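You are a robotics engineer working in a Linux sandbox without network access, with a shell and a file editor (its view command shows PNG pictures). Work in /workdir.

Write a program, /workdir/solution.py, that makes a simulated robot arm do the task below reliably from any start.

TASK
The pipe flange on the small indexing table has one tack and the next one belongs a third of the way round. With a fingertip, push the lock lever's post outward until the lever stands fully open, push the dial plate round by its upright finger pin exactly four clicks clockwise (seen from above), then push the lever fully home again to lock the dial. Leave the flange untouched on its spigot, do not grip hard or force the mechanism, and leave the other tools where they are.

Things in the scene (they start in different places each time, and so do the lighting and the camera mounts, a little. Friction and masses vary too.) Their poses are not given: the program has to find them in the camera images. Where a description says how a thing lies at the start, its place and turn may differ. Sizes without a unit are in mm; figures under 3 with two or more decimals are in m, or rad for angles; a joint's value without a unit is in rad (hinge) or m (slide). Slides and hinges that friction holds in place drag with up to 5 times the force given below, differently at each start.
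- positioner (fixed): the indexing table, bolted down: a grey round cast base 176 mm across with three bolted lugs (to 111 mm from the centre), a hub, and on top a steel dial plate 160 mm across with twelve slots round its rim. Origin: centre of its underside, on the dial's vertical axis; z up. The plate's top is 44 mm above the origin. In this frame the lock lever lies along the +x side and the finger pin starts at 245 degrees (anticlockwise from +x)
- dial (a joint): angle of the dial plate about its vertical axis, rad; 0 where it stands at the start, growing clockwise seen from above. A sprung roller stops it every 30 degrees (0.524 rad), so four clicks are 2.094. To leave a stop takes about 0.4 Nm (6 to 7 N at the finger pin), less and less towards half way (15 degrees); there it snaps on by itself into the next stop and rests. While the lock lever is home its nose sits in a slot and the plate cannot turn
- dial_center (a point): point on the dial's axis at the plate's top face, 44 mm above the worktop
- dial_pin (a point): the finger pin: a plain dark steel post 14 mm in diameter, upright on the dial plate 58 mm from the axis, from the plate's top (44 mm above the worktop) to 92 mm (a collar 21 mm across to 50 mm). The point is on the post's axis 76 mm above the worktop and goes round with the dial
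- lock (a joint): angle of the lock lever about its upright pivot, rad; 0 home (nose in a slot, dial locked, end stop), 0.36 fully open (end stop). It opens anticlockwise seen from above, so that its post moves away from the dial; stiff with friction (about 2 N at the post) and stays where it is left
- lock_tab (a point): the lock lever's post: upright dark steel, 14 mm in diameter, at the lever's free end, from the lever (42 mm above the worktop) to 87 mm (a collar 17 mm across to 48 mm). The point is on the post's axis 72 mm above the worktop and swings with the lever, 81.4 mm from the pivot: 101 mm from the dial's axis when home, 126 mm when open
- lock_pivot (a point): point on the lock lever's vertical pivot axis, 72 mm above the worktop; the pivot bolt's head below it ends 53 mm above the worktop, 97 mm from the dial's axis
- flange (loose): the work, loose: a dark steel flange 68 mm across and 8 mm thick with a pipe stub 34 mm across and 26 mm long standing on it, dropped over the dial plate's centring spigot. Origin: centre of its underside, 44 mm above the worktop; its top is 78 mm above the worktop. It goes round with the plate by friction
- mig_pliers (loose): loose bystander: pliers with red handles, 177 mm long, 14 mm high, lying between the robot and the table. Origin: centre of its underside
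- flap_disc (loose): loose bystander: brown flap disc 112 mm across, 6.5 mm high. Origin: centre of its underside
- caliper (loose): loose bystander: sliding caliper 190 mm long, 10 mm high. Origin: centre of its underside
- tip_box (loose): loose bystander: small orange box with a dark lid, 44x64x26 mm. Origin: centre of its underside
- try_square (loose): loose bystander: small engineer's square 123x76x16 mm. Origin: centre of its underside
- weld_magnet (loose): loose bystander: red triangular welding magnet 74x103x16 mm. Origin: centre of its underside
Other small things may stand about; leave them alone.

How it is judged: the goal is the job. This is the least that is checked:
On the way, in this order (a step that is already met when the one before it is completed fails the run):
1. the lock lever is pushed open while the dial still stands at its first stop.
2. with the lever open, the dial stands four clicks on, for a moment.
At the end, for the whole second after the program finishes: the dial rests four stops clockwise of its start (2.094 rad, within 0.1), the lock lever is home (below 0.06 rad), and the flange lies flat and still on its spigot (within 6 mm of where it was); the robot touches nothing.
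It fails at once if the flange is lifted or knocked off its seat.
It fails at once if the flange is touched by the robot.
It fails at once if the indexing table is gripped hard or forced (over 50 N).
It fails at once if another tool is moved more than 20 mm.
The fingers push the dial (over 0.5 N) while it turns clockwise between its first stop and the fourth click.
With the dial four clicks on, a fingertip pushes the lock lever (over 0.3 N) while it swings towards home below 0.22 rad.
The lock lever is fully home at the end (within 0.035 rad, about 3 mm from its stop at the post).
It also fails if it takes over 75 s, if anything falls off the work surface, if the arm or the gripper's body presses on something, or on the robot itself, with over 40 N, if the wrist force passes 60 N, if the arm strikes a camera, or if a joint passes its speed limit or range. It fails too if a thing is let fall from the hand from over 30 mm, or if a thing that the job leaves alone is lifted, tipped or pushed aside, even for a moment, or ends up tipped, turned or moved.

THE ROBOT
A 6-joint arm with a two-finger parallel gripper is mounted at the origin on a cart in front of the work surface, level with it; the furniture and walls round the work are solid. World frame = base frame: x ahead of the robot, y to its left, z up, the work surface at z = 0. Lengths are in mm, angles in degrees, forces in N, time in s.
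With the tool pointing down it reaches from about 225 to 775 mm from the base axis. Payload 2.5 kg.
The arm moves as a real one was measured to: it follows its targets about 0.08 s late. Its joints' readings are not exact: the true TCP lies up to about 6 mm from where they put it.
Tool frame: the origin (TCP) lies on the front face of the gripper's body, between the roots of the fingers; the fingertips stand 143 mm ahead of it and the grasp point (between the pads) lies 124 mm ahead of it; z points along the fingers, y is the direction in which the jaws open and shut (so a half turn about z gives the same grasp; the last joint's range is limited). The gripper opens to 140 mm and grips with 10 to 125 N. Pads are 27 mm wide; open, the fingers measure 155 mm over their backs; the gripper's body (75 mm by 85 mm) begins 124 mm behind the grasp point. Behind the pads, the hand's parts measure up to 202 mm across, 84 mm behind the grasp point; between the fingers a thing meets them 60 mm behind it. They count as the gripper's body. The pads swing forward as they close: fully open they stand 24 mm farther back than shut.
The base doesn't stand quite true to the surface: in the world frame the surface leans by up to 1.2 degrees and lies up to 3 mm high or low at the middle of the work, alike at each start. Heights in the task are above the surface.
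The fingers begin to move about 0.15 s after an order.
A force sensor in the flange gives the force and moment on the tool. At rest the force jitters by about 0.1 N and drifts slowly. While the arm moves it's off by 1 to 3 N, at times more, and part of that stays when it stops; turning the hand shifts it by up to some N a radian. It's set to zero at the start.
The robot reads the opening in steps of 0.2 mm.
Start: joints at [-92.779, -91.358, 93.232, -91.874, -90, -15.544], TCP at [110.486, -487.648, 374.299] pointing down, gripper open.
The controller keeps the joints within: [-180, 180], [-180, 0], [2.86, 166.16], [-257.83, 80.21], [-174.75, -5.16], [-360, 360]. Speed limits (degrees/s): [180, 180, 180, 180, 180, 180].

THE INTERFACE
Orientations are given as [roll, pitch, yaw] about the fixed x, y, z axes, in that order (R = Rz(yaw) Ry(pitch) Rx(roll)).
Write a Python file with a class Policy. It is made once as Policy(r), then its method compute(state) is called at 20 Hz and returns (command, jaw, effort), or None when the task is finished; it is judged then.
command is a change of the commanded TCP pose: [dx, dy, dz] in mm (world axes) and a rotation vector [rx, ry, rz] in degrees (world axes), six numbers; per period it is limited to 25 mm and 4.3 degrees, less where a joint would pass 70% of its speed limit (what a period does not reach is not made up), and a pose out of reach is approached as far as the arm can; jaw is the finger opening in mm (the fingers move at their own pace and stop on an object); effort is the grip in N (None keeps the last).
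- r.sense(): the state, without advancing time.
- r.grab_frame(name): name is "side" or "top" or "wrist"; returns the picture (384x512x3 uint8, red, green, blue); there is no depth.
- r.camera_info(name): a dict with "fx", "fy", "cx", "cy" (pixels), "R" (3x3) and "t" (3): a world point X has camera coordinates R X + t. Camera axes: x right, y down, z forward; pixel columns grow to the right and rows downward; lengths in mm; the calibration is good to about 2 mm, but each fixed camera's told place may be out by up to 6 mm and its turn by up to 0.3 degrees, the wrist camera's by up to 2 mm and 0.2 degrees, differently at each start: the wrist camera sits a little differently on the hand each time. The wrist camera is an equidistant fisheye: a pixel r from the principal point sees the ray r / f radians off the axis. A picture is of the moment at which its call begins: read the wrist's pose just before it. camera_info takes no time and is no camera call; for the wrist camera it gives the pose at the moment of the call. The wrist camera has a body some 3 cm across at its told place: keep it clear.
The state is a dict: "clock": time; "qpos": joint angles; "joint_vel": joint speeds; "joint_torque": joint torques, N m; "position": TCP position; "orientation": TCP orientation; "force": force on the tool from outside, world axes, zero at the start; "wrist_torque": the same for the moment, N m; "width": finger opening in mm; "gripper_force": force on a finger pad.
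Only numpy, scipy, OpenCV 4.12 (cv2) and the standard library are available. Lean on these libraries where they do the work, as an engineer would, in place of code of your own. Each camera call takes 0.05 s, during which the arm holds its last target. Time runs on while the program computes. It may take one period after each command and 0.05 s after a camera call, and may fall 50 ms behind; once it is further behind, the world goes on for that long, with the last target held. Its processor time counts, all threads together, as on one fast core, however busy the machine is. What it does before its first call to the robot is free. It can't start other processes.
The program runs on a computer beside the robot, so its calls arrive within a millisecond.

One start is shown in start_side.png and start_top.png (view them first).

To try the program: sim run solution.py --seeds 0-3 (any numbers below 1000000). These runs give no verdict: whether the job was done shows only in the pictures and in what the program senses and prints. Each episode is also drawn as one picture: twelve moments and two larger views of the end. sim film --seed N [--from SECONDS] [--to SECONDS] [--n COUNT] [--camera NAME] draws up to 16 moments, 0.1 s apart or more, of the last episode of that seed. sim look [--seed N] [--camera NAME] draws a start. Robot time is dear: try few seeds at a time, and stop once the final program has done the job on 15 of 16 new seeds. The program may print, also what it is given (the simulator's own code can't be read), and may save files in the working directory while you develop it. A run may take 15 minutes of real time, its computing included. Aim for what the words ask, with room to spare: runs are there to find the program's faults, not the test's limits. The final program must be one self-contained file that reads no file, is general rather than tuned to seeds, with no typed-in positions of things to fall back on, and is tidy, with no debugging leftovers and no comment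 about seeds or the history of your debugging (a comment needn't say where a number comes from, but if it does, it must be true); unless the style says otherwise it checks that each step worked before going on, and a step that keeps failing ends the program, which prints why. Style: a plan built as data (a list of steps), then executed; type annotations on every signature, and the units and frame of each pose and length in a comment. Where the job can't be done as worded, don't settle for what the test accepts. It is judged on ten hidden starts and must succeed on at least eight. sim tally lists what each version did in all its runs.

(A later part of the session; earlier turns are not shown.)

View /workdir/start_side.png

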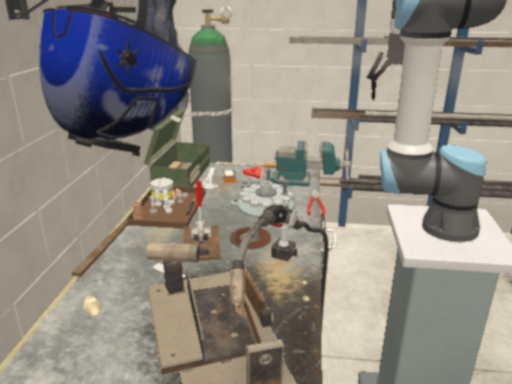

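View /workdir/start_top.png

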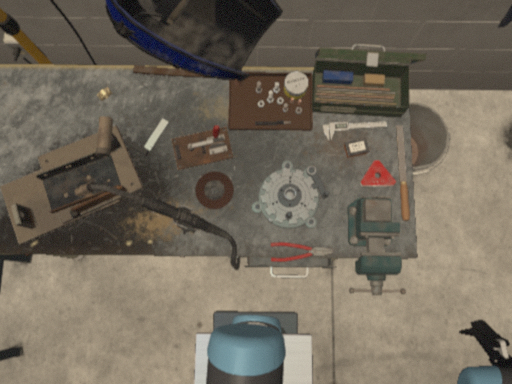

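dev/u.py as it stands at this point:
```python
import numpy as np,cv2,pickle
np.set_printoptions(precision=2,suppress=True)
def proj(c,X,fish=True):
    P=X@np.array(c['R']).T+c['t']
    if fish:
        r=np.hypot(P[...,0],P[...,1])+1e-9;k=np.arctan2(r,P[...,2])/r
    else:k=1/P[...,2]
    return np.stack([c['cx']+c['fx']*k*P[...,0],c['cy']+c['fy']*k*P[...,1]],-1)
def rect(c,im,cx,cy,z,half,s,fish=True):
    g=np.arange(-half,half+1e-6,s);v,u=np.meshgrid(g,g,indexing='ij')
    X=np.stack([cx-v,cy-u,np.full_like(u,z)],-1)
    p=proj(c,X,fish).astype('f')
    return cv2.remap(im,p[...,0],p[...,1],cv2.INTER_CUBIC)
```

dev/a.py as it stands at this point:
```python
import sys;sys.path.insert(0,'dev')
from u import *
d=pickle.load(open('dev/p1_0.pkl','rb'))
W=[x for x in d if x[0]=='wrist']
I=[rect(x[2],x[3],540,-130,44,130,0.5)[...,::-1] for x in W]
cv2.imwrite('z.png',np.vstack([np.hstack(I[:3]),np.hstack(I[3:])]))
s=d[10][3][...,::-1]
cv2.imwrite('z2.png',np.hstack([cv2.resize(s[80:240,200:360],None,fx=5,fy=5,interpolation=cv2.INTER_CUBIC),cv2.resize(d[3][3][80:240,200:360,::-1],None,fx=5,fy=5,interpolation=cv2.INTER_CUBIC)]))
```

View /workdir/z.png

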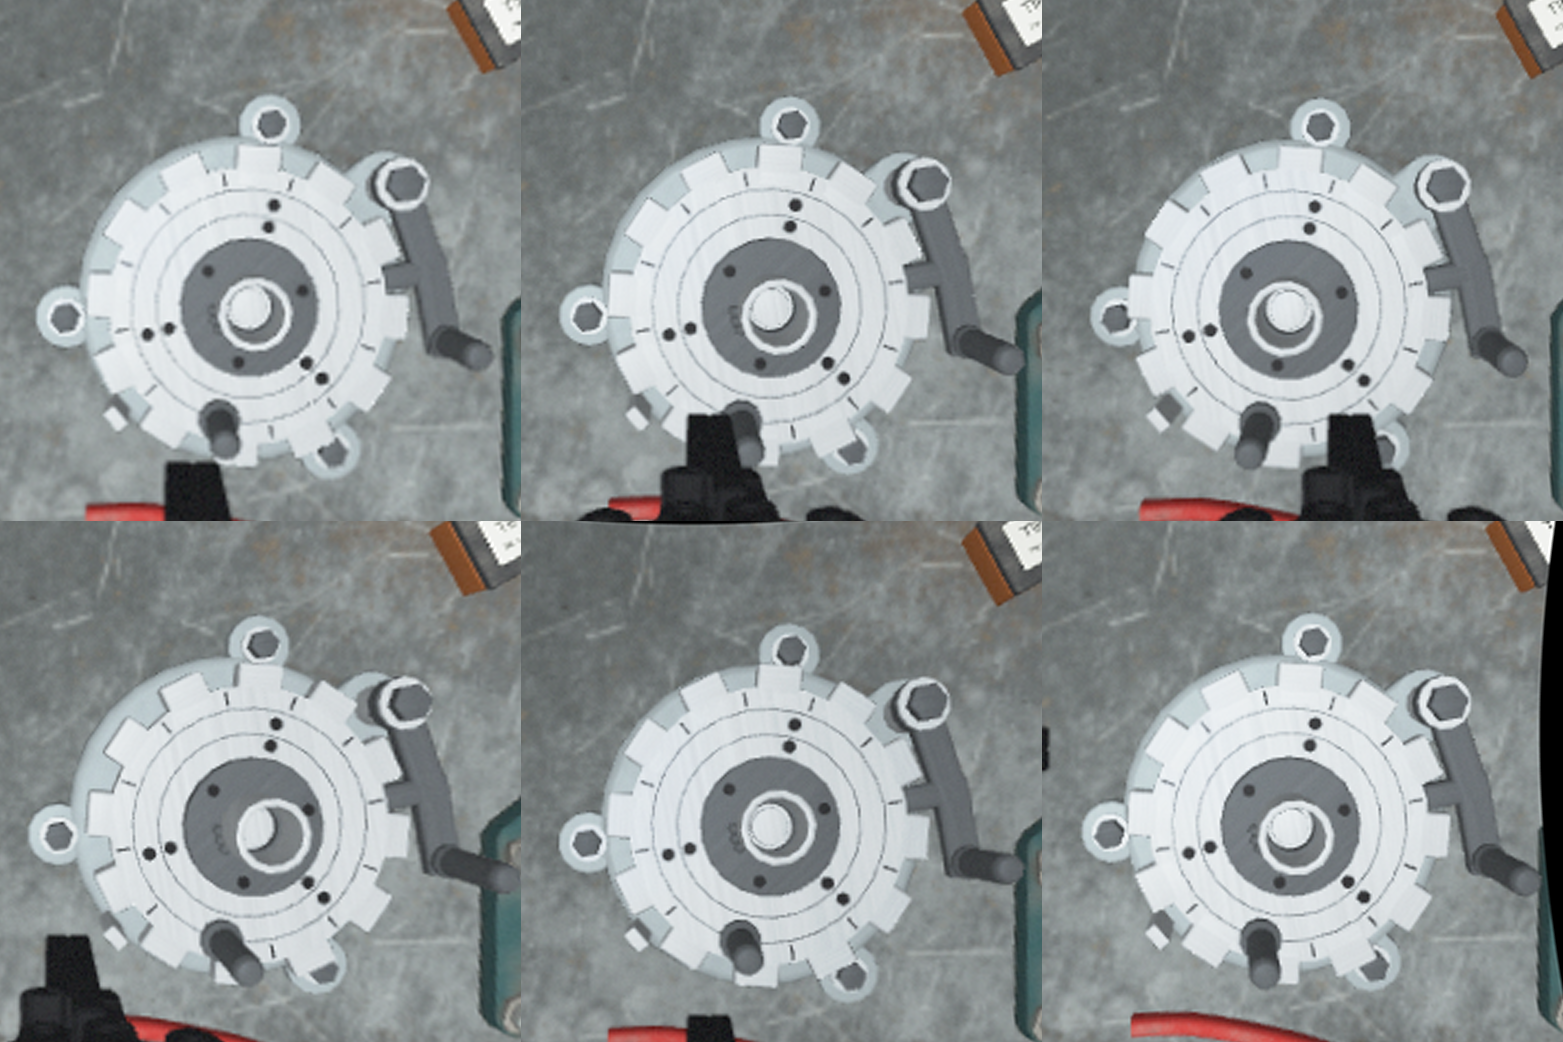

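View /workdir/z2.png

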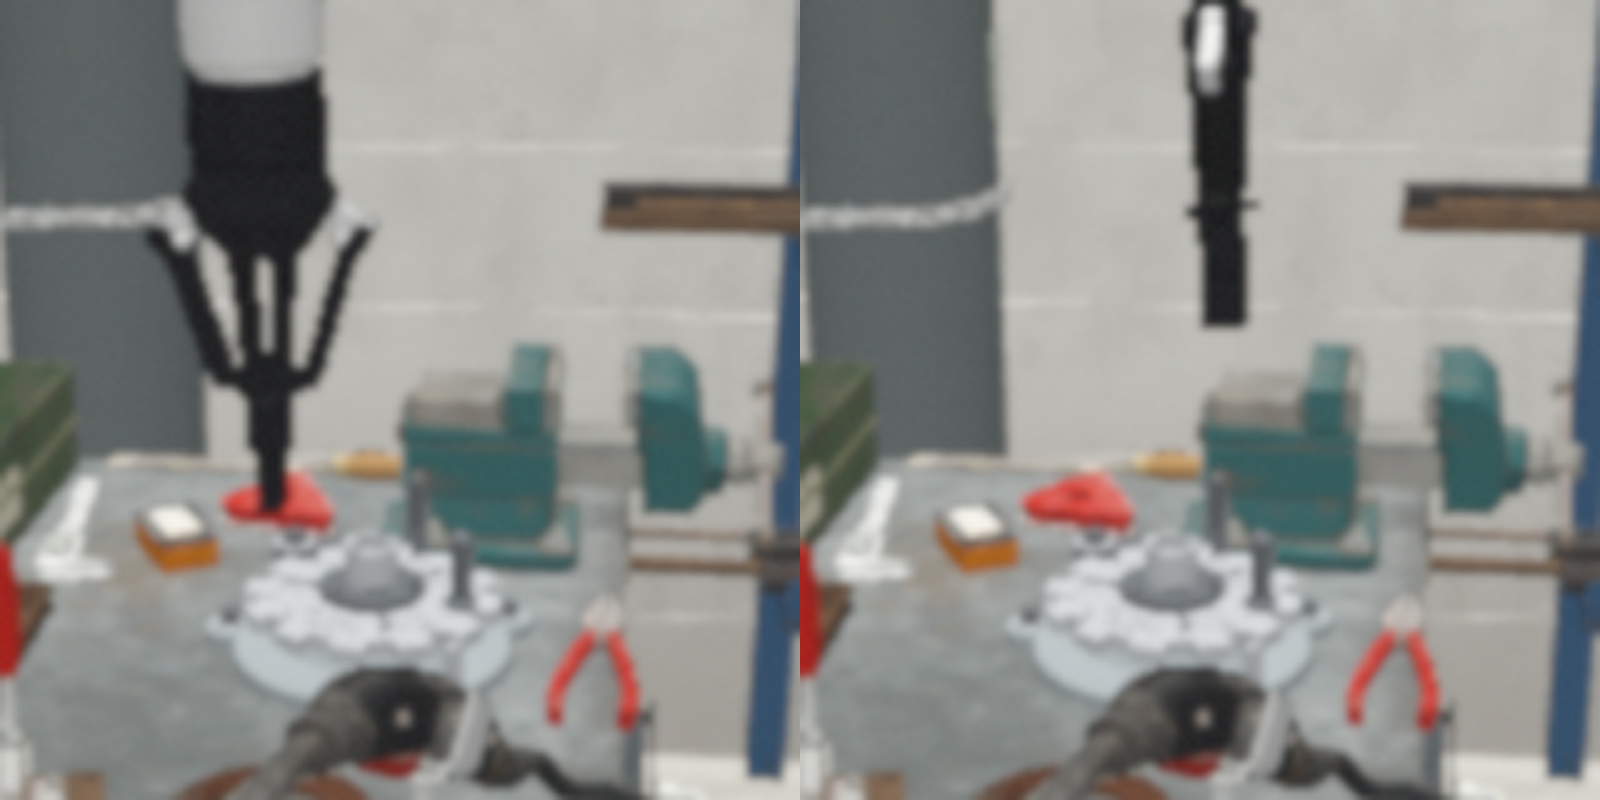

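```bash
cd /workdir; cat > dev/a.py <<'E'
import sys;sys.path.insert(0,'dev')
from u import *
from scipy.optimize import least_squares
d=pickle.load(open('dev/p1_0.pkl','rb'))
W=[x for x in d if x[0]=='wrist']
def tri(obs):
    r=least_squares(lambda X:np.concatenate([proj(W[i][2],X)-p for i,p in obs]),[500,-100,40]);return r.x,np.abs(r.fun).max()
print('anvil far corner',tri([(1,(1390/3,560/3)),(2,(416,190)),(4,(1484-1024,911-768))]))
print('anvil near corner',tri([(1,(1372/3,703/3)),(2,(409,240)),(4,(1480-1024,953-768))]))
print('jaw',tri([(1,(1345/3,750/3)),(2,(391,260)),(4,(1473-1024,967-768))]))
print('base',tri([(1,(1198/3,510/3)),(2,(357,170)),(4,(1424-1024,902-768))]))
# holes
H=[]
for x in W:
    g=cv2.cvtColor(rect(x[2],x[3],540,-130,44,130,0.5),cv2.COLOR_RGB2GRAY).astype('f')
    pts=[]
    for u,v in [(274,205),(269,227),(148,334),(169,328),(306,363),(322,378)]:
        for k in range(4):
            ui,vi=int(round(u)),int(round(v));w=np.clip(150-g[vi-7:vi+8,ui-7:ui+8],0,None)
            yy,xx=np.mgrid[-7:8,-7:8];w=w*(xx**2+yy**2<50);u=ui+(w*xx).sum()/w.sum();v=vi+(w*yy).sum()/w.sum()
        pts.append([540+130-v*.5,-u*.5,44])
    pts=np.array(pts);c=pts.mean(0);q=pts-c
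    print(c,np.hypot(q[:,0],q[:,1]),np.degrees(np.arctan2(q[:,1],q[:,0])))
    H.append(proj(x[2],pts))
for k in range(6): print(tri([(i,H[i][k]) for i in range(5)]))
x=W[4]
cv2.imwrite('z.png',rect(x[2],x[3],517,-124.5,44,130,0.2)[...,::-1])
E
python3 dev/a.py
```

View /workdir/z.png

```text
anvil far corner (array([ 509.13, -286.64,  121.54]), np.float64(5.005562598968368))
anvil near corner (array([ 468.16, -272.36,  141.53]), np.float64(6.666019674801731))
jaw (array([ 462.34, -244.69,  167.17]), np.float64(5.841159683174823))
base (array([ 513.08, -255.93,   32.09]), np.float64(2.86478480485556))
[ 517.14 -123.74   44.  ] [52.16 40.79 52.11 40.96 40.83 51.76] [ -14.52  -14.6   105.7   105.79 -134.35 -134.33]
[ 517.19 -124.04   44.  ] [52.01 41.09 52.23 41.05 40.76 51.95] [ -14.42  -14.6   105.88  105.79 -134.36 -134.13]
[ 516.22 -123.42   44.  ] [52.21 41.02 52.27 41.03 40.94 52.12] [ -14.15  -14.31  105.91  105.95 -134.04 -134.16]
[ 518.03 -124.67   44.  ] [52.38 41.13 52.11 41.23 40.86 51.74] [ -14.62  -14.68  105.92  105.96 -134.55 -134.37]
[ 517.64 -123.7    44.  ] [52.37 41.05 52.29 41.05 40.98 51.97] [ -14.39  -14.54  105.83  105.86 -134.18 -134.47]
[ 518.31 -123.43   44.  ] [52.2  40.94 52.15 41.18 40.97 51.92] [ -14.31  -14.56  105.85  105.79 -134.24 -134.17]
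(array([ 567.54, -136.2 ,   48.59]), np.float64(0.8784570240679699))
(array([ 556.84, -133.62,   48.09]), np.float64(0.844379439961358))
(array([503.49, -73.83,  47.84]), np.float64(0.8449666627538477))
(array([506.39, -84.43,  47.04]), np.float64(0.8570551168175768))
(array([ 489.19, -152.61,   46.85]), np.float64(0.7284007146425893))
(array([ 481.48, -160.52,   46.55]), np.float64(0.8471124619983925))
```

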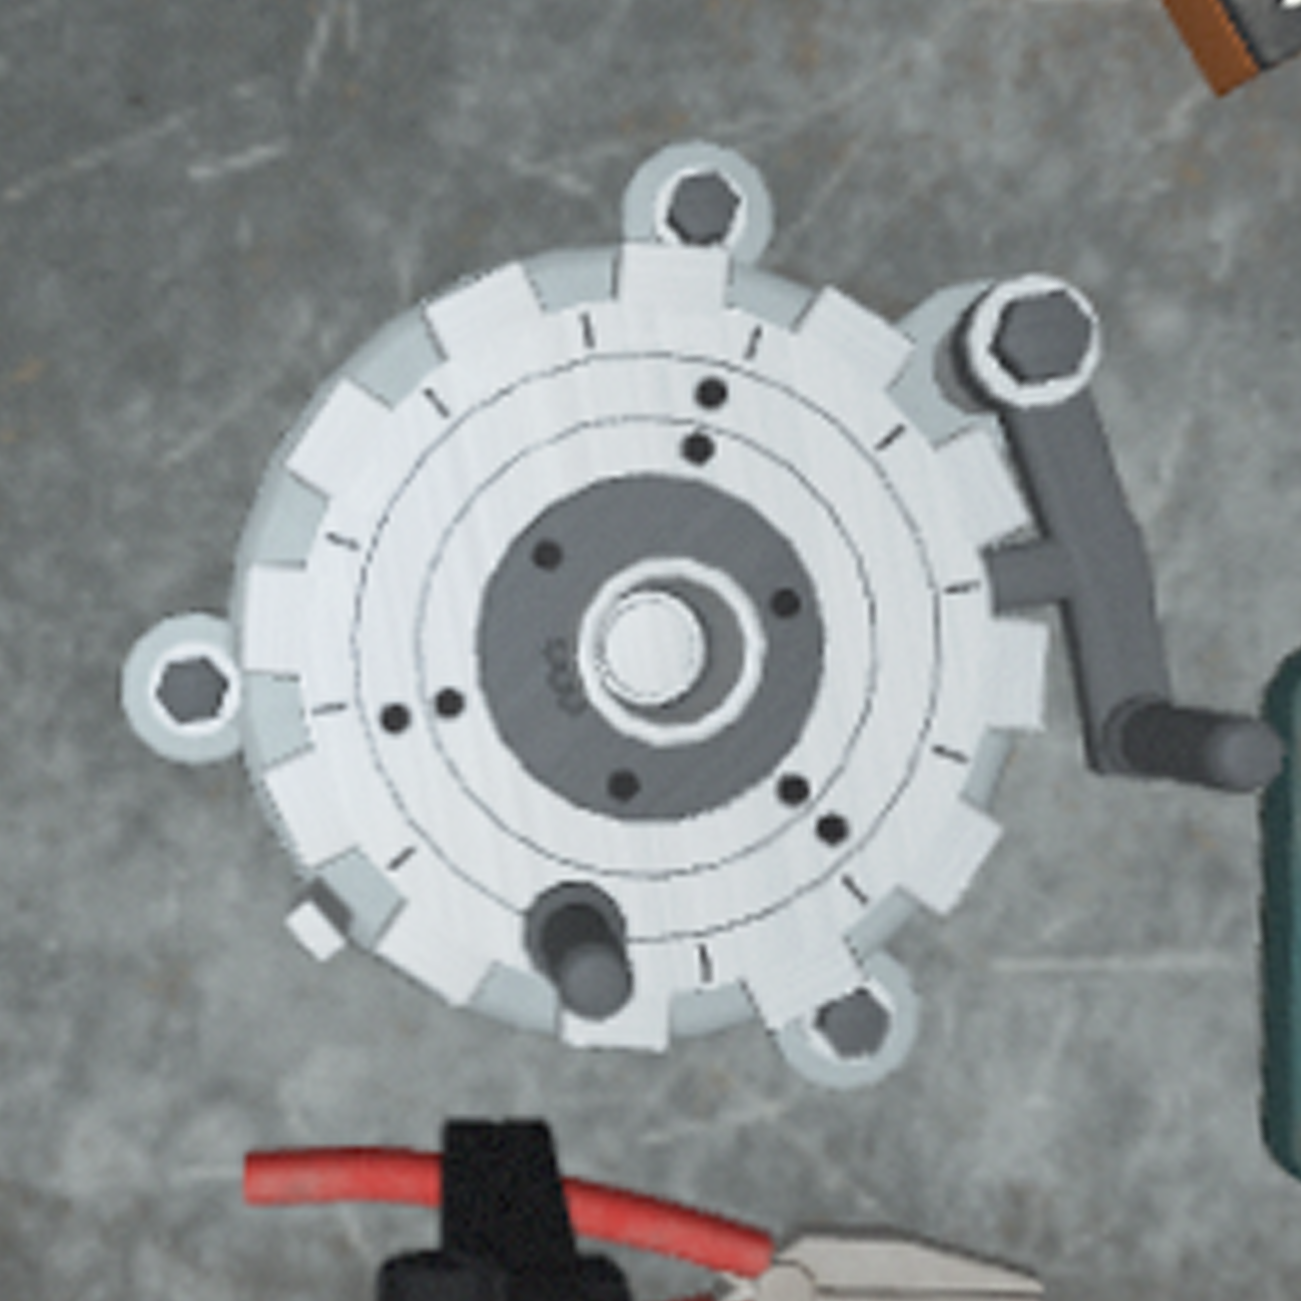

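```bash
cd /workdir; cat > dev/a.py <<'E'
import sys;sys.path.insert(0,'dev')
from u import *
d=pickle.load(open('dev/p1_0.pkl','rb'))
W=[x for x in d if x[0]=='wrist']
I=[]
for z in (15,85,95,105,125,140):
    a=[cv2.cvtColor(rect(W[i][2],W[i][3],460,-300,z,125,0.5),cv2.COLOR_RGB2GRAY) for i in (0,2,4)]
    im=np.dstack(a);cv2.putText(im,str(z),(5,25),0,1,(0,255,255),2)
    for k in range(0,501,50): cv2.line(im,(k,0),(k,8),(0,0,255));cv2.line(im,(0,k),(8,k),(0,0,255))
    I.append(im)
cv2.imwrite('z.png',np.vstack([np.hstack(I[:3]),np.hstack(I[3:])]))
E
python3 dev/a.py
for s in $(seq 10 39); do f=$(sim look --seed $s --camera top | awk '{print $2}'); cp $f dev/top_$s.png; done
python3 -c "
import cv2,numpy as np
I=[cv2.resize(cv2.imread(f'dev/top_{i}.png')[120:280,220:400],None,fx=1.5,fy=1.5,interpolation=cv2.INTER_CUBIC) for i in range(10,40)]
cv2.imwrite('z2.png',np.vstack([np.hstack(I[i:i+6]) for i in range(0,30,6)]))"
```

View /workdir/z.png

View /workdir/z2.png

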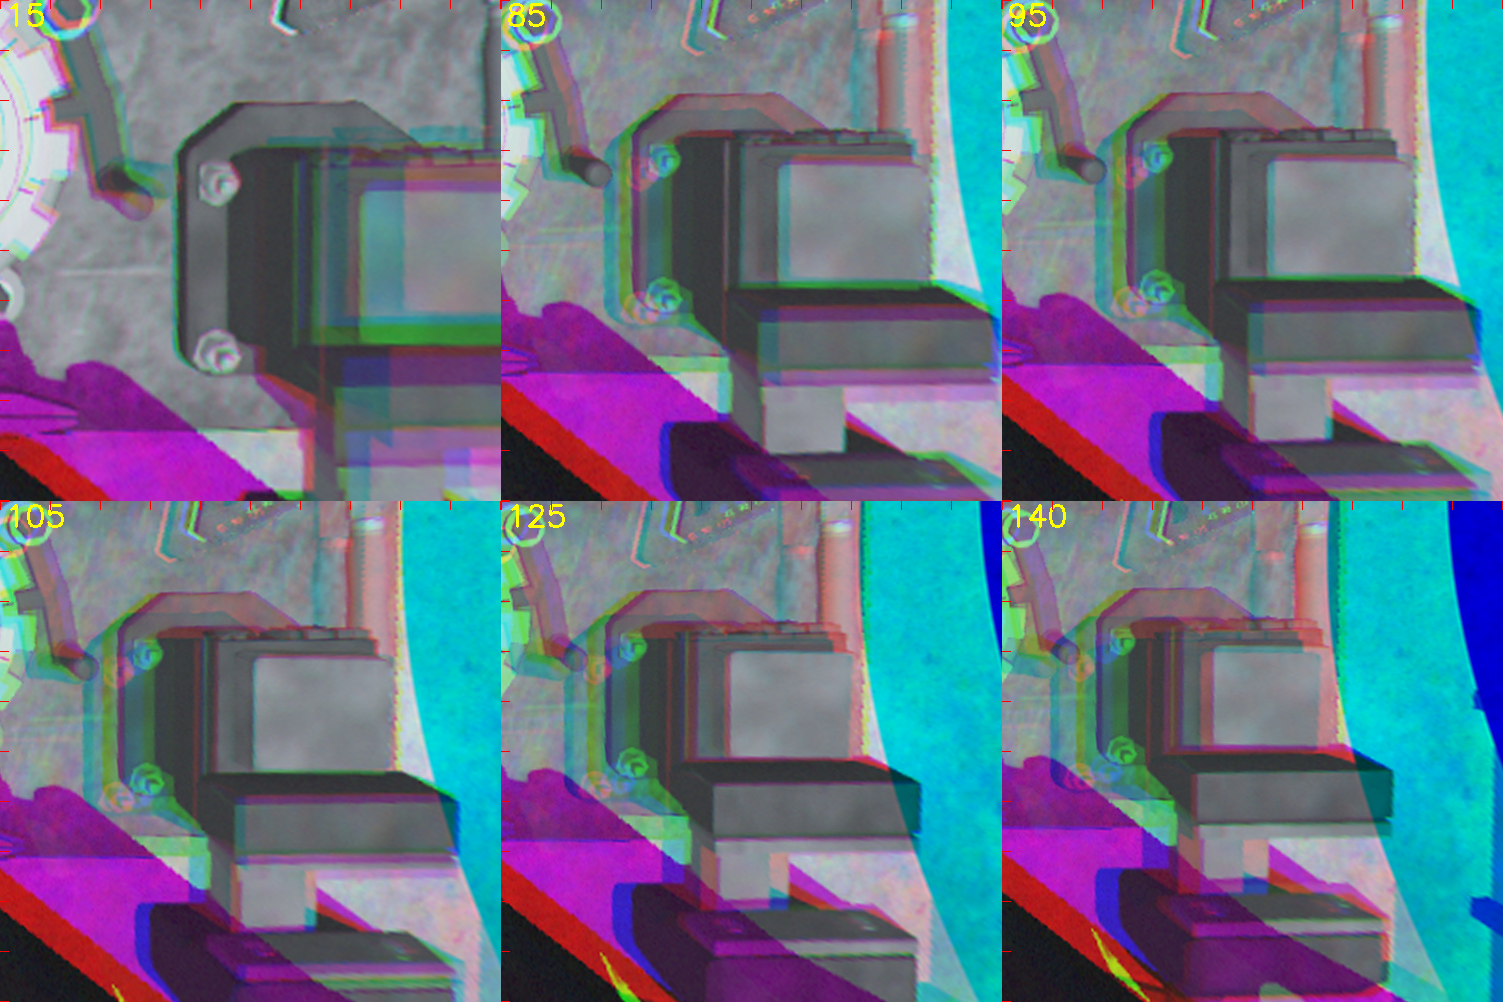

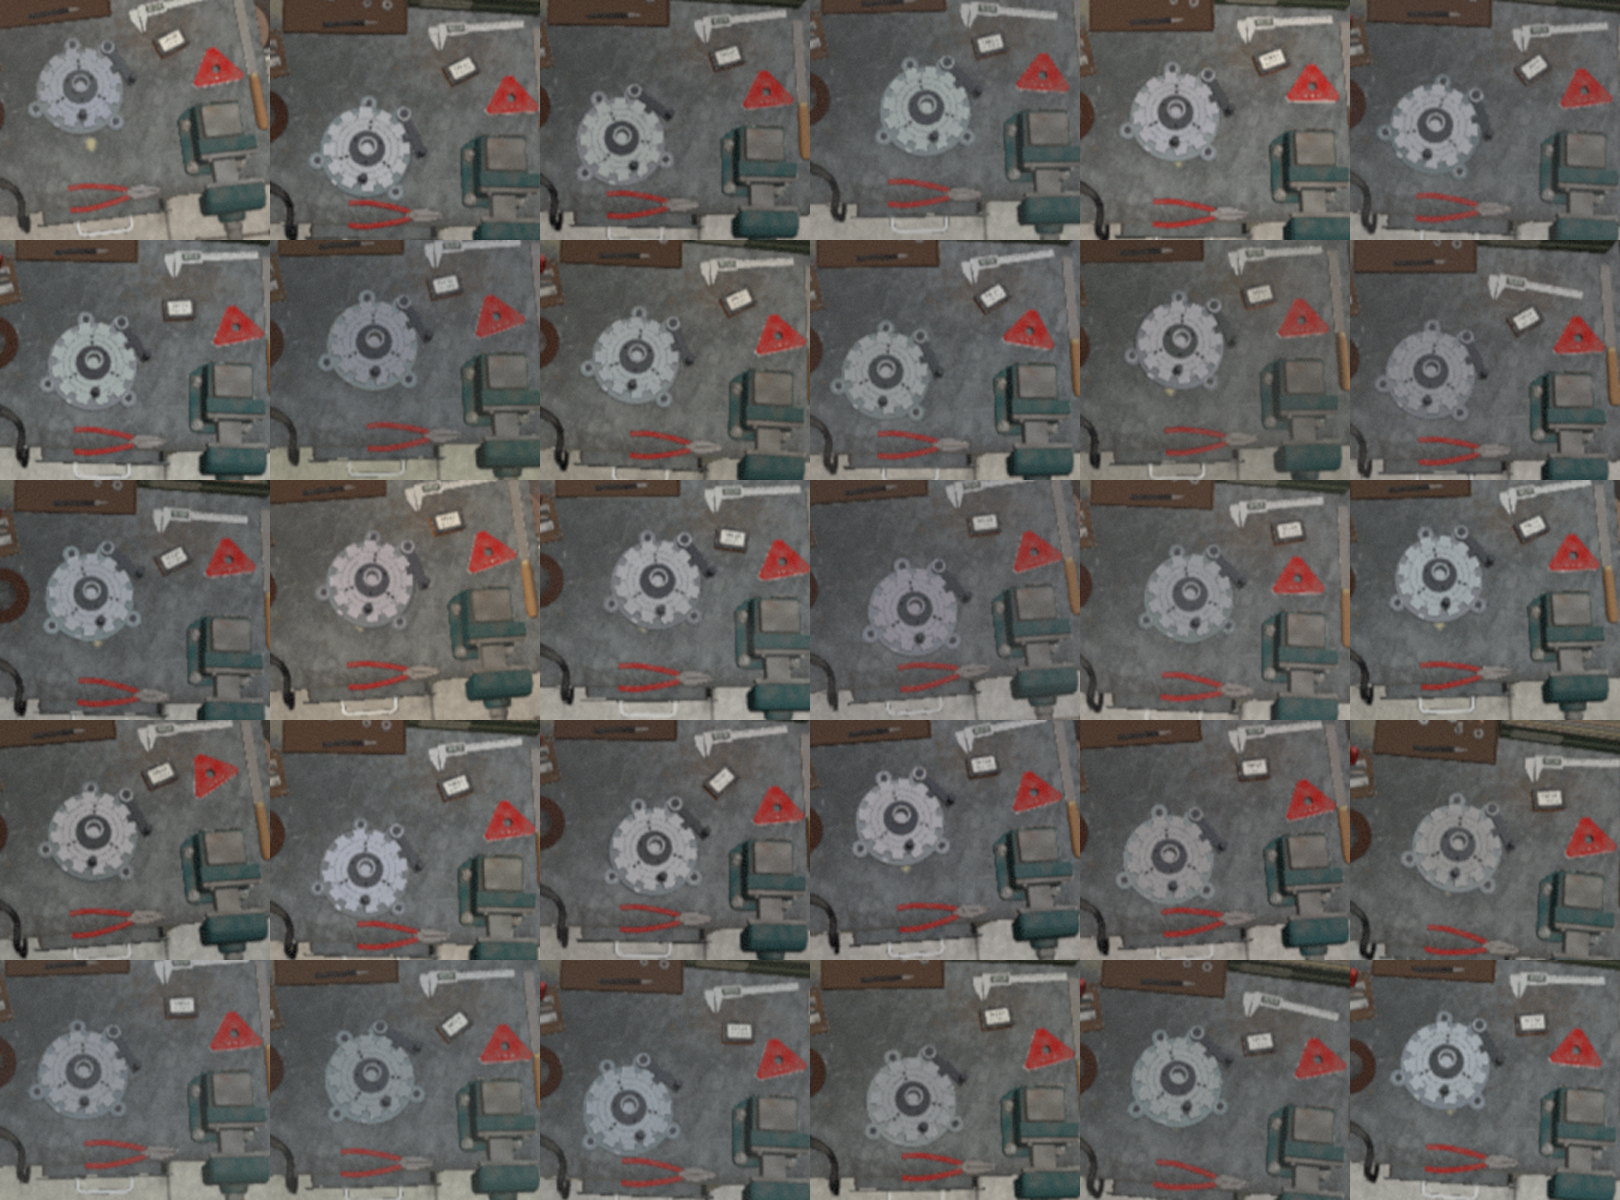

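```bash
cd /workdir; cat > dev/a.py <<'E'
import sys;sys.path.insert(0,'dev')
from u import *
d=pickle.load(open('dev/p1_0.pkl','rb'))
W=[x for x in d if x[0]=='wrist']
I=[]
for i,c0,a in ((4,(517.64,-123.7),-79.3),(2,(516.22,-123.42),-79.15)):
  for z in (42,84):
    x=W[i];a_=np.radians(a)
    u,v=np.meshgrid(np.arange(60,130,.15),np.arange(70,-60,-.15))
    X=np.stack([c0[0]+u*np.cos(a_)-v*np.sin(a_),c0[1]+u*np.sin(a_)+v*np.cos(a_),u*0+z],-1)
    p=proj(x[2],X).astype('f');im=cv2.remap(x[3],p[...,0],p[...,1],cv2.INTER_CUBIC)[...,::-1].copy()
    im=cv2.convertScaleAbs(im,alpha=1.6,beta=-50)
    for gx in range(60,130,10):
        for gy in range(-60,71,10): cv2.circle(im,(int((gx-60)/.15),int((70-gy)/.15)),2,(0,0,255) if gy else (255,0,0),-1)
    for q,r in(((86,45),9),((94.4,-36),7)): cv2.circle(im,(int((q[0]-60)/.15),int((70-q[1])/.15)),int(r/.15),(0,255,0),1)
    I.append(im)
cv2.imwrite('z.png',np.hstack(I))
x=W[1];R=Rt=np.diag([1,-1,-1]);print(proj(x[2],x[1]['position']+np.array([[13.5,7.5,-143],[13.5,-7.5,-143]]))*3+1)
E
python3 dev/a.py
```

View /workdir/z.png

```text
[[776.54 633.06]
 [834.19 632.97]]
```

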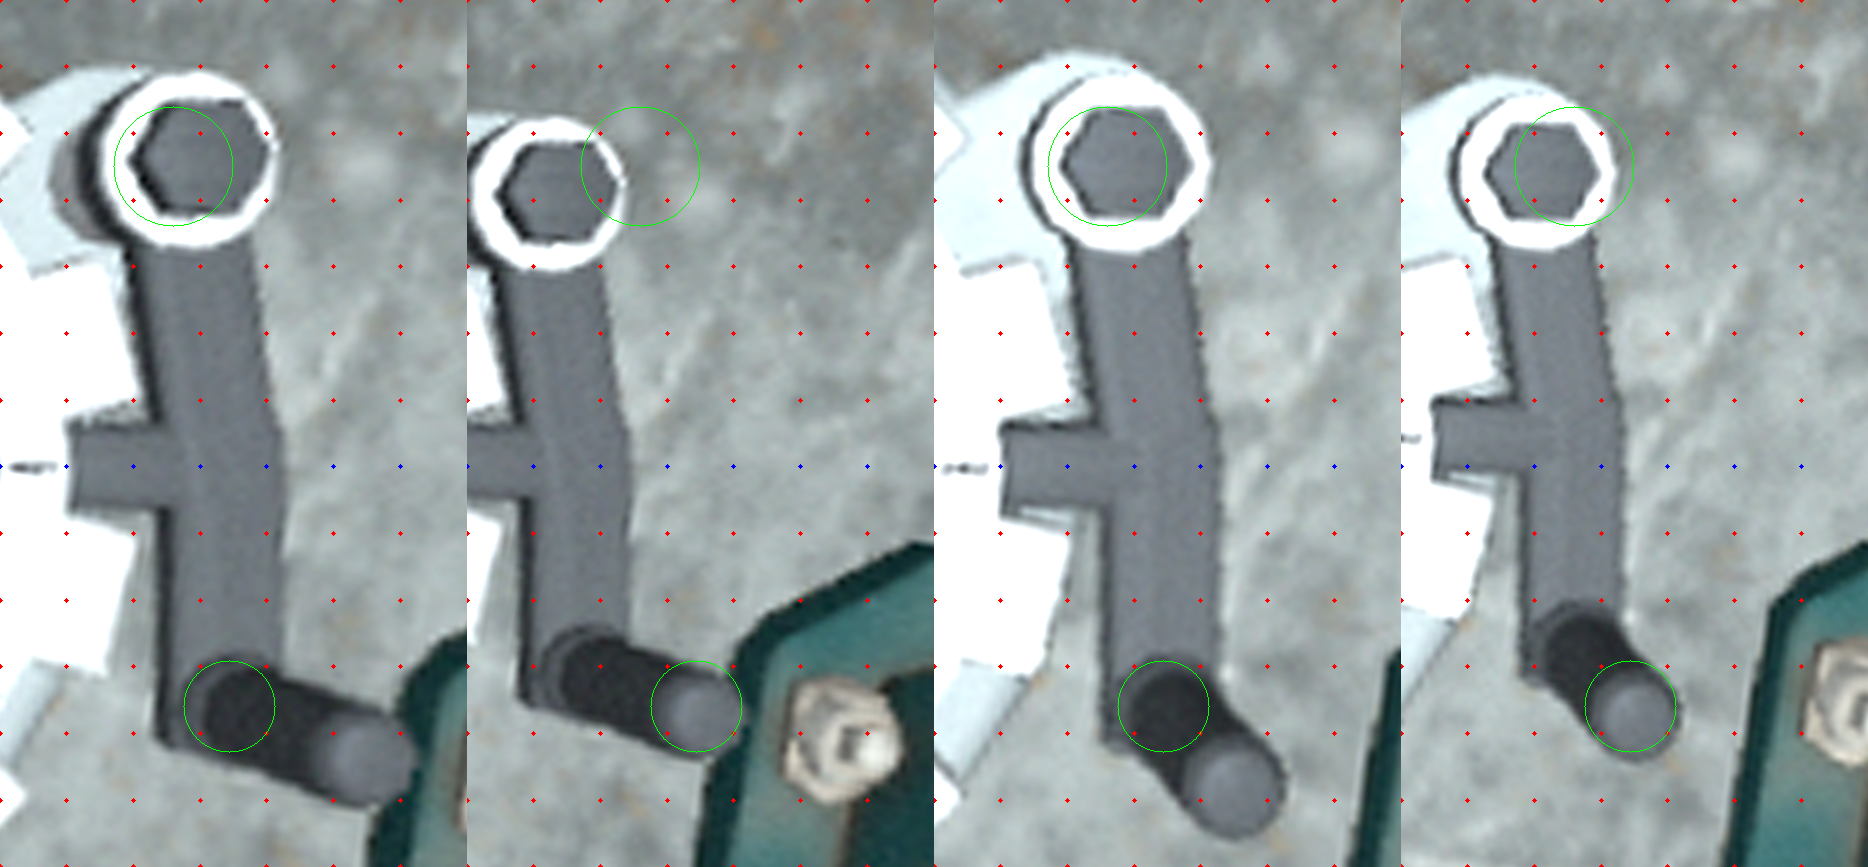

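```bash
cd /workdir; cat > solution.py <<'E'
"""Index a welding table by four clicks: open its lock, push the dial round, lock it again.

Units: mm, rad, N and s, unless a comment says otherwise.
Frames:
  world  the robot's base frame, z up.
  table  the indexing table's frame: origin at the centre of its underside, z up, lever on +x.
  tool   z along the fingers, y across the jaws. The hand always points straight down, so its
         pose is [x, y, z, yaw]: the fingertips' place and the heading of tool x, in the world.
All pushing is done with the flat back of the shut fingers, that is along tool y.
"""
from __future__ import annotations

from dataclasses import dataclass
from itertools import permutations
from typing import Any, Callable, Generator, Optional

import cv2
import numpy as np
from scipy.spatial.transform import Rotation

Array = np.ndarray
Order = tuple[Array, float, float]  # TCP change (world, mm and degrees), jaw (mm), grip (N)
Motion = Generator[Order, None, Any]

# The indexing table. Lengths in mm and angles in rad, table frame, lever home, dial at its start.
PLATE_Z = 44.0
PLATE_RADIUS = 80.0
FLANGE_RADIUS = 34.0
POST_RADIUS = 7.0  # of the finger pin and of the lever's post
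PIN_ORBIT = 58.0
PIN_START = np.radians(245.0)
CLICK = np.radians(30.0)
DIAL_GOAL = 4 * CLICK  # clockwise
HOLE_RADII = (41.0, 52.0)  # the plate has three radial pairs of dark holes...
HOLE_BEARINGS = np.radians([60.0, 180.0, 300.0])  # ...this far round from the pin
PIVOT = np.array([86.0, 45.0])
POST_HOME = np.array([94.4, -36.0])
LOCK_HOME, LOCK_OPEN = 0.0, 0.36
LEVER_EDGES = (  # the lever's outline as seen from over the dial: x, y, z of each edge's ends
    ((98.4, 30.0, 42.0), (102.0, 6.0, 42.0)),
    ((102.4, -2.0, 42.0), (102.2, -24.0, 42.0)),
    ((86.0, -10.0, 34.0), (86.0, -38.0, 34.0)),
)

# The hand (mm, tool frame) and the controller.
FINGER_LENGTH = 143.0  # TCP to fingertips
FINGER_HALF_THICKNESS = 7.5  # shut, along tool y
GRIP = 20.0  # N, keeps the empty jaws shut
PERIOD = 0.05  # s

# Fingertip places, mm. Heights are in the table frame.
PUSH_Z = 66.0  # over the collars and the flange's rim (52), under the posts' domed tops
CLEAR_Z = 124.0  # over the pin (92)
VIEW_SETBACK = 88.0  # from the dial's axis along -tool x: the camera is then over the dial
CONTACT = POST_RADIUS + FINGER_HALF_THICKNESS  # tool axis to a post's axis when they touch
STANDOFF = 7.0  # gap to a post when coming down beside it or leaving it

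# Speeds (mm/s; turns in rad/s) and forces (N).
TRAVEL_SPEED, TURN_SPEED = 220.0, 0.9
DESCENT_SPEED = 35.0
LEVER_SPEED, CREEP_SPEED = 12.0, 3.0
DIAL_SPEED = 20.0
BUMP_FORCE = 8.0  # on the way down: something is in the way
STOP_FORCE = 4.0  # over the lever's drag: it is against its end stop
JAM_FORCE = 22.0  # any push is given up

STOP_MARGIN = 6.0  # mm either side of its expected place in which the lever's stop is felt for
DIAL_LEAD = np.radians(4.0)  # the last of the turn is left to the sprung roller
LOCK_TOLERANCE = 0.025  # rad
DIAL_TOLERANCE = 0.05  # rad
ATTEMPTS = 3


class StepError(Exception):
    """A step did not do what it should."""


def unit(angle: float | Array) -> Array:
    """Unit vector(s) in the xy plane at the given heading(s), rad."""
    return np.stack([np.cos(angle), np.sin(angle)], axis=-1)


def turned(xy: Array, angle: float) -> Array:
    """Points (..., 2) turned anticlockwise about the origin by angle, rad."""
    return xy @ np.array([unit(angle), unit(angle + np.pi / 2)])


def heading(xy: Array) -> float:
    """Heading of a vector in the xy plane, rad."""
    return float(np.arctan2(xy[1], xy[0]))


def wrapped(angle: float, period: float = 2 * np.pi) -> float:
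    """The angle brought to within half a period of zero, rad."""
    return (angle + period / 2) % period - period / 2


def on_lever(home_xy: Array, lock: float) -> Array:
    """Where points of the lever (..., 2; mm, table frame) lie at a lock angle, rad."""
    return PIVOT + turned(home_xy - PIVOT, lock)


@dataclass(frozen=True)
class Table:
    """The indexing table's pose and the state of its joints."""

    origin: Array  # mm, world
    yaw: float  # rad, heading of table +x in the world
    dial: float = 0.0  # rad, clockwise from its start
    lock: float = LOCK_HOME  # rad

    def world(self, xy: Array, z: float | Array) -> Array:
        """World points (..., 3) of table-frame points xy (..., 2) at heights z, mm."""
        flat = turned(xy, self.yaw)
        height = np.broadcast_to(z, flat.shape[:-1])[..., None]
        return self.origin + np.concatenate([flat, height], axis=-1)

    def hand(self, xy: Array, z: float, yaw: float) -> Array:
        """World hand pose of a table-frame fingertip place (mm) and heading (rad)."""
        return np.append(self.world(xy, z), self.yaw + yaw)


# ---------------------------------------------------------------- seeing


class Picture:
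    """A grey picture with its camera, looked up by world points."""

    def __init__(self, robot: Any, name: str) -> None:
        self.info = robot.camera_info(name)
        self.grey = cv2.cvtColor(robot.grab_frame(name), cv2.COLOR_RGB2GRAY).astype(np.float32)
        self.fisheye = name == "wrist"
        self.rotation, self.shift = np.array(self.info["R"]), np.array(self.info["t"])
        self.eye = -self.rotation.T @ self.shift  # mm, world

    def sample(self, points: Array) -> Array:
        """Brightness where world points (rows, columns, 3; mm) appear."""
        x, y, z = np.moveaxis(points @ self.rotation.T + self.shift, -1, 0)
        off_axis = np.hypot(x, y) + 1e-9
        gain = np.arctan2(off_axis, z) / off_axis if self.fisheye else 1 / z
        u = (self.info["cx"] + self.info["fx"] * gain * x).astype(np.float32)
        v = (self.info["cy"] + self.info["fy"] * gain * y).astype(np.float32)
        return cv2.remap(self.grey, u, v, cv2.INTER_LINEAR, borderMode=cv2.BORDER_REPLICATE)

    def plan_view(self, corner: Array, size: tuple[float, float], pitch: float) -> Array:
        """The level plane through corner (world) over size in x (columns) and y (rows), mm."""
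        x, y = np.meshgrid(np.arange(0, size[0], pitch), np.arange(0, size[1], pitch))
        return self.sample(corner + np.dstack([x, y, np.zeros_like(x)]))


def spot_dial(picture: Picture) -> Array:
    """Rough centre of the plate's top (mm, world): a dark flange on a bright plate, in reach."""
    pitch, corner = 2.5, np.array([150.0, -700.0, PLATE_Z])
    view = picture.plan_view(corner, (720.0, 1400.0), pitch)
    half = int(PLATE_RADIUS * 1.35 / pitch)
    radius = np.hypot(*np.mgrid[-half:half + 1, -half:half + 1]) * pitch
    template = np.select(
        [radius < FLANGE_RADIUS / 2, radius < FLANGE_RADIUS, radius < PLATE_RADIUS],
        [0.6, 0.1, 1.0], 0.2).astype(np.float32)
    match = cv2.matchTemplate(view, cv2.GaussianBlur(template, (0, 0), 1.2), cv2.TM_CCOEFF_NORMED)
    _, score, _, place = cv2.minMaxLoc(match)
    if score < 0.6:
        raise StepError(f"the top camera shows no indexing table (best match {score:.2f})")
    return corner + np.append((np.array(place) + half) * pitch, 0.0)


def find_holes(picture: Picture, centre: Array) -> Array:
    """Small dark round spots (n, 2; mm, world) on the level plane round centre (mm, world)."""
    pitch, half = 0.5, 85.0
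    corner = centre - [half, half, 0.0]
    view = picture.plan_view(corner, (2 * half, 2 * half), pitch)
    kernel = cv2.getStructuringElement(cv2.MORPH_ELLIPSE, (19, 19))
    dark = view < 0.6 * cv2.morphologyEx(view, cv2.MORPH_CLOSE, kernel)
    mask = cv2.morphologyEx(dark.astype(np.uint8), cv2.MORPH_OPEN,
                            cv2.getStructuringElement(cv2.MORPH_ELLIPSE, (5, 5)))
    _, _, stats, centroids = cv2.connectedComponentsWithStats(mask)
    sides = stats[:, [cv2.CC_STAT_WIDTH, cv2.CC_STAT_HEIGHT]] * pitch
    return corner[:2] + pitch * centroids[((sides >= 4.0) & (sides <= 9.0)).all(axis=1)]


def measure_dial(picture: Picture, guess: Array) -> tuple[Array, float]:
    """Centre of the plate's top (mm, world) and the pin's world heading from it (rad)."""
    spots = find_holes(picture, guess)
    pattern = np.concatenate([radius * unit(HOLE_BEARINGS) for radius in HOLE_RADII])
    model, seen = pattern[:0], spots[:0]
    for inner, outer in permutations(spots, 2):
        if abs(np.linalg.norm(outer - inner) - (HOLE_RADII[1] - HOLE_RADII[0])) > 1.5:
            continue
        placed = inner + turned(pattern - pattern[0], heading(outer - inner) - HOLE_BEARINGS[0])
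        gaps = np.linalg.norm(placed[:, None] - spots, axis=2)
        hit = gaps.min(axis=1) < 4.5
        if hit.sum() > len(model):
            model, seen = pattern[hit], spots[gaps.argmin(axis=1)[hit]]
    if len(model) < 5:
        raise StepError(f"only {len(model)} of the plate's six holes are seen")
    fit, _ = cv2.estimateAffinePartial2D(model, seen, ransacReprojThreshold=1.5)
    # The pattern's apparent size tells how far along the line of sight the plate really is.
    centre = picture.eye + (np.append(fit[:, 2], guess[2]) - picture.eye) / np.hypot(*fit[:, 0])

    # The holes repeat every third of a turn; the pin is the one dark place of the three.
    bearings = heading(fit[:, 0]) + np.radians([0.0, 120.0, 240.0])
    stem = np.array([[np.append(PIN_ORBIT * unit(bearing), rise) for rise in range(4, 24, 2)]
                     for bearing in bearings])
    shade = picture.sample(centre + stem).mean(axis=1)
    darkest, second, _ = np.argsort(shade)
    if shade[darkest] > 0.7 * shade[second]:
        raise StepError("the finger pin is not seen")
    return centre, float(bearings[darkest])


def measure_lock(picture: Picture, table: Table) -> float:
    """The lock angle (rad) at which the lever's outline lies best on edges in the picture."""
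    outline = np.concatenate([np.linspace(start, end, 20) for start, end in LEVER_EDGES])
    angles = np.arange(LOCK_HOME - 0.08, LOCK_OPEN + 0.08, 0.003)

    def beside(offset: float) -> Array:
        """Log brightness offset (mm, table x with the lever home) from the outline, by angle."""
        xy = np.array([on_lever(outline[:, :2] + [offset, 0.0], angle) for angle in angles])
        return np.log(picture.sample(table.world(xy, outline[:, 2])) + 5.0)

    contrast = np.sqrt(np.abs(beside(1.0) - beside(-1.0))).mean(axis=1)
    if contrast.max() < 1.4 * np.median(contrast):
        raise StepError("the lock lever is not seen")
    return float(angles[contrast.argmax()])


# ---------------------------------------------------------------- moving


class Arm:
    """Moves of the shut, downward-pointing hand. Poses are [x, y, z, yaw]: mm and rad, world."""

    def __init__(self, robot: Any) -> None:
        self.robot = robot
        self.state = robot.sense()
        self.target = np.append(self.tip(), np.radians(self.state["orientation"][2]))
        self.bias = np.zeros(3)  # N, world: what the force sensor reads with nothing touched

    def tip(self) -> Array:
        """The fingertips' measured place, mm, world."""
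        turn = Rotation.from_euler("xyz", self.state["orientation"], degrees=True)
        return self.state["position"] + turn.apply([0.0, 0.0, FINGER_LENGTH])

    def force(self) -> Array:
        """Force on the hand since the last tare, N, world."""
        return self.state["force"] - self.bias

    def order(self, pose: Array) -> Order:
        """The order that takes the target to pose in one period."""
        change, self.target = pose - self.target, pose
        return np.array([*change[:3], 0.0, 0.0, np.degrees(change[3])]), 0.0, GRIP

    def rest(self, seconds: float) -> Motion:
        """Hold still."""
        for _ in range(round(seconds / PERIOD)):
            yield self.order(self.target)

    def tare(self) -> Motion:
        """Come to rest, touching nothing, and zero the force reading."""
        yield from self.rest(0.3)
        self.bias = np.array(self.state["force"])

    def move(self, pose: Array, speed: float = TRAVEL_SPEED, limit: float = np.inf) -> Motion:
        """Go smoothly and straight to pose at a mean speed (mm/s), giving up over limit (N)."""
        start, span = self.target, pose - self.target
        seconds = max(np.linalg.norm(span[:3]) / speed, abs(span[3]) / TURN_SPEED, 0.4)
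        for share in np.linspace(0.0, 1.0, int(seconds / PERIOD) + 2)[1:]:
            if np.linalg.norm(self.force()) > limit:
                raise StepError("the fingers met something on their way")
            yield self.order(start + span * share * share * (3 - 2 * share))

    def move_level(self, pose: Array) -> Motion:
        """Go over pose at the present height."""
        yield from self.move(np.array([pose[0], pose[1], self.target[2], pose[3]]))

    def move_upright(self, z: float, speed: float = TRAVEL_SPEED, limit: float = np.inf) -> Motion:
        """Go straight up or down to fingertip height z, mm, world."""
        yield from self.move(np.array([*self.target[:2], z, self.target[3]]), speed, limit)

    def come_down(self, pose: Array) -> Motion:
        """Go over pose, then feel the way down to it."""
        yield from self.move_level(pose)
        yield from self.tare()
        yield from self.move_upright(pose[2], DESCENT_SPEED, BUMP_FORCE)
        yield from self.tare()

    def back_off(self, push_heading: float) -> Motion:
        """Leave a post that was being pushed along push_heading (rad, world)."""
        yield from self.move(self.target - [*(STANDOFF * unit(push_heading)), 0.0, 0.0])


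# ---------------------------------------------------------------- the job


@dataclass(frozen=True)
class Step:
    """One step of the plan: an action, and how the joints must stand after it (rad)."""

    name: str
    action: Callable[[], Motion]
    dial: float
    lock: float


class Policy:
    """Carries out the plan, checking the table with the wrist camera after every step."""

    # Heading (rad, table frame) of the chord along which the lever's post opens.
    OPENING = heading(on_lever(POST_HOME, LOCK_OPEN) - POST_HOME)
    # Heading (rad, table frame) of tool x for pushing the lever and for looking at the table.
    LEVER_YAW = OPENING + np.pi / 2

    def __init__(self, r: Any) -> None:
        self.robot = r
        self.arm = Arm(r)
        self.table: Optional[Table] = None
        self.script = self.execute([
            Step("find the table", self.find_table, dial=0.0, lock=LOCK_HOME),
            Step("open the lock", lambda: self.push_lever(LOCK_OPEN), dial=0.0, lock=LOCK_OPEN),
            Step("turn the dial", self.push_dial, dial=DIAL_GOAL, lock=LOCK_OPEN),
            Step("shut the lock", lambda: self.push_lever(LOCK_HOME), dial=DIAL_GOAL, lock=LOCK_HOME),
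        ])

    def compute(self, state: dict[str, Any]) -> Optional[Order]:
        """The order for this period, or None at the end."""
        self.arm.state = state
        return next(self.script, None)

    def execute(self, plan: list[Step]) -> Motion:
        """Do the steps in order; one that keeps failing ends the program."""
        for step in plan:
            for attempt in range(1, ATTEMPTS + 1):
                fault = yield from self.try_step(step)
                if fault is None:
                    break
                print(f"{step.name}, attempt {attempt}: {fault}")
            else:
                print(f"stopped: could not {step.name}")
                return
            print(f"{step.name}: done (dial {self.table.dial:.3f}, lock {self.table.lock:.3f} rad)")

    def try_step(self, step: Step) -> Motion:
        """Act, withdraw and look. Returns None if the step worked, else what is wrong."""
        faults = []
        try:
            yield from step.action()
        except StepError as error:
            faults.append(str(error))
        if self.table is None:
            return faults[0]
        try:
            yield from self.inspect()
        except StepError as error:
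            return "; ".join([*faults, str(error)])
        dial, lock = self.table.dial, self.table.lock
        if abs(dial - step.dial) < DIAL_TOLERANCE and abs(lock - step.lock) < LOCK_TOLERANCE:
            return None
        return "; ".join([*faults, f"the dial stands at {dial:.3f} and the lock at {lock:.3f} rad"])

    def find_table(self) -> Motion:
        """Spot the table from above, then fix its pose with the wrist camera."""
        self.table = None
        rough = spot_dial(Picture(self.robot, "top"))
        yaw = heading(rough)
        view = np.array([*(rough[:2] - VIEW_SETBACK * unit(yaw)), CLEAR_Z + 20.0, yaw])
        yield from self.arm.move_level(view)
        yield from self.arm.move(view)
        yield from self.arm.rest(0.4)
        centre, pin = measure_dial(Picture(self.robot, "wrist"), rough)
        # Of the table's equal headings, take the one that turns the last joint least.
        lever_yaw = yaw + wrapped(pin - PIN_START + self.LEVER_YAW - yaw)
        self.table = Table(centre - [0.0, 0.0, PLATE_Z], lever_yaw - self.LEVER_YAW)

    def inspect(self) -> Motion:
        """Rise clear, put the camera over the dial and measure the table afresh."""
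        old = self.table
        view = old.hand(-VIEW_SETBACK * unit(self.LEVER_YAW), CLEAR_Z, self.LEVER_YAW)
        yield from self.arm.move_upright(view[2], TRAVEL_SPEED / 2)
        yield from self.arm.move(view)
        yield from self.arm.rest(0.4)
        picture = Picture(self.robot, "wrist")
        centre, pin = measure_dial(picture, old.world(np.zeros(2), PLATE_Z))
        origin = centre - [0.0, 0.0, PLATE_Z]
        dial = DIAL_GOAL / 2 + wrapped(old.yaw + PIN_START - pin - DIAL_GOAL / 2)
        self.table = Table(origin, old.yaw, dial, measure_lock(picture, Table(origin, old.yaw)))

    def push_lever(self, goal: float) -> Motion:
        """Push the lever's post until the end stop at goal (lock angle, rad) is felt."""
        arm, table = self.arm, self.table
        way = self.OPENING if goal == LOCK_OPEN else self.OPENING + np.pi  # rad, table frame
        post = on_lever(POST_HOME, table.lock)
        start = table.hand(post - (CONTACT + STANDOFF) * unit(way), PUSH_Z, self.LEVER_YAW)
        stroke = STANDOFF + (on_lever(POST_HOME, goal) - post) @ unit(way)  # mm, to the stop
        ahead = np.array([*unit(table.yaw + way), 0.0, 0.0])
        yield from arm.come_down(start)

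        travel, drags = 0.0, []  # mm along the stroke; N, while the lever slides freely
        try:
            while travel < stroke + STOP_MARGIN:
                load = -arm.force() @ ahead[:3]
                near_stop = travel > stroke - STOP_MARGIN
                if np.linalg.norm(arm.force()) > JAM_FORCE:
                    raise StepError("the lever is jammed")
                if not near_stop and travel > STANDOFF + STOP_MARGIN:
                    drags.append(load)
                if near_stop and load > (np.median(drags) if drags else JAM_FORCE / 2) + STOP_FORCE:
                    break
                travel += PERIOD * (CREEP_SPEED if near_stop else LEVER_SPEED)
                yield arm.order(start + travel * ahead)
            else:
                raise StepError("the lever's end stop was not felt")
        finally:
            yield from arm.back_off(table.yaw + way)

    def push_dial(self) -> Motion:
        """Follow the pin's circle clockwise, the fingers' back flat behind the pin."""
        arm, table = self.arm, self.table
        end = DIAL_GOAL - DIAL_LEAD
        if table.dial > DIAL_GOAL + DIAL_TOLERANCE:
            raise StepError("the dial has gone too far")

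        def behind_pin(dial: float) -> Array:
            """Hand pose (world) touching the pin at a dial angle (rad), tool x to the axis."""
            bearing = PIN_START - dial
            xy = PIN_ORBIT * unit(bearing) + CONTACT * unit(bearing + np.pi / 2)
            return table.hand(xy, PUSH_Z, bearing - np.pi)

        begin = table.dial - (STANDOFF + 2.0) / PIN_ORBIT
        yield from arm.come_down(behind_pin(begin))
        try:
            for dial in np.arange(begin, end, DIAL_SPEED * PERIOD / PIN_ORBIT):
                if np.linalg.norm(arm.force()) > JAM_FORCE:
                    raise StepError("the dial is jammed")
                yield arm.order(behind_pin(dial))
            yield from arm.rest(0.4)
        finally:
            yield from arm.back_off(arm.target[3] + np.pi / 2)
E
cat > dev/off.py <<'E'
import sys;sys.path[:0]=['dev','.']
from u import *
import solution as S,time
class F:
    def __init__(s,c,im):s.c=c;s.im=im
    def camera_info(s,n):return s.c
    def grab_frame(s,n):return s.im
d=pickle.load(open('dev/p1_0.pkl','rb'))
for i in range(10,40):
    p=S.Picture(F(d[0][2],cv2.imread(f'dev/top_{i}.png')[...,::-1].copy()),'top')
    o=cv2.minMaxLoc
    def mm(m):
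        r=o(m);m=m.copy();cv2.circle(m,r[3],15,0,-1);print('%.2f %.2f'%(r[1],m.max()),end=' ');return r
    cv2.minMaxLoc=mm;t=time.time();print(S.spot_dial(p),round(time.time()-t,3));cv2.minMaxLoc=o
for x in d:
    if x[0]=='wrist':
        p=S.Picture(F(x[2],x[3]),'wrist');t=time.time()
        c,a=S.measure_dial(p,np.array([525,-115,44.]))
        print(c,np.degrees(a),S.measure_lock(p,S.Table(c-[0,0,44],a-S.PIN_START)),time.time()-t)
E
python3 dev/off.py
```

```text
0.84 0.45 [605.  -42.5  44. ] 0.015
0.86 0.42 [487.5 -72.5  44. ] 0.009
0.86 0.44 [507.5 -42.5  44. ] 0.007
0.84 0.45 [ 565. -110.   44.] 0.008
0.82 0.43 [555. -70.  44.] 0.007
0.86 0.45 [532.5 -50.   44. ] 0.007
0.84 0.45 [537.5 -65.   44. ] 0.007
0.79 0.44 [577.5 -87.5  44. ] 0.008
0.84 0.42 [547.5 -72.5  44. ] 0.007
0.84 0.44 [520.  -32.5  44. ] 0.007
0.85 0.44 [577.5 -80.   44. ] 0.007
0.83 0.45 [520.  -42.5  44. ] 0.007
0.85 0.44 [552.5 -60.   44. ] 0.007
0.84 0.43 [580.  -82.5  44. ] 0.007
0.85 0.47 [ 577.5 -112.5   44. ] 0.007
0.81 0.44 [525.  -87.5  44. ] 0.007
0.83 0.43 [552.5 -97.5  44. ] 0.007
0.85 0.44 [590. -60.  44.] 0.007
0.84 0.44 [557.5 -67.5  44. ] 0.007
0.87 0.44 [485.  -67.5  44. ] 0.007
0.83 0.46 [ 525. -105.   44.] 0.007
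0.85 0.44 [585.  -62.5  44. ] 0.007
0.83 0.44 [510.  -57.5  44. ] 0.007
0.82 0.43 [532.5 -92.5  44. ] 0.007
0.85 0.45 [557.5 -47.5  44. ] 0.007
0.80 0.46 [550. -80.  44.] 0.007
0.86 0.45 [490.  -57.5  44. ] 0.007
0.80 0.44 [505.  -82.5  44. ] 0.007
0.83 0.45 [545. -75.  44.] 0.007
0.86 0.44 [577.5 -72.5  44. ] 0.007
[ 517.04 -123.79   43.5 ] 165.5996358153715 0.004000000000000073 0.01214742660522461
[ 517.21 -123.95   44.59] 165.72912672128146 0.0010000000000000703 0.012639045715332031
[ 516.29 -123.46   44.68] 165.82621324364774 0.004000000000000073 0.01269984245300293
[ 518.09 -124.59   44.43] 165.61077888950643 0.0010000000000000703 0.013276100158691406
[ 517.64 -123.59   44.87] 165.6435581335159 0.0010000000000000703 0.012868642807006836
[ 518.41 -123.37   44.5 ] 165.73304436785816 0.004000000000000073 0.013399124145507812
```

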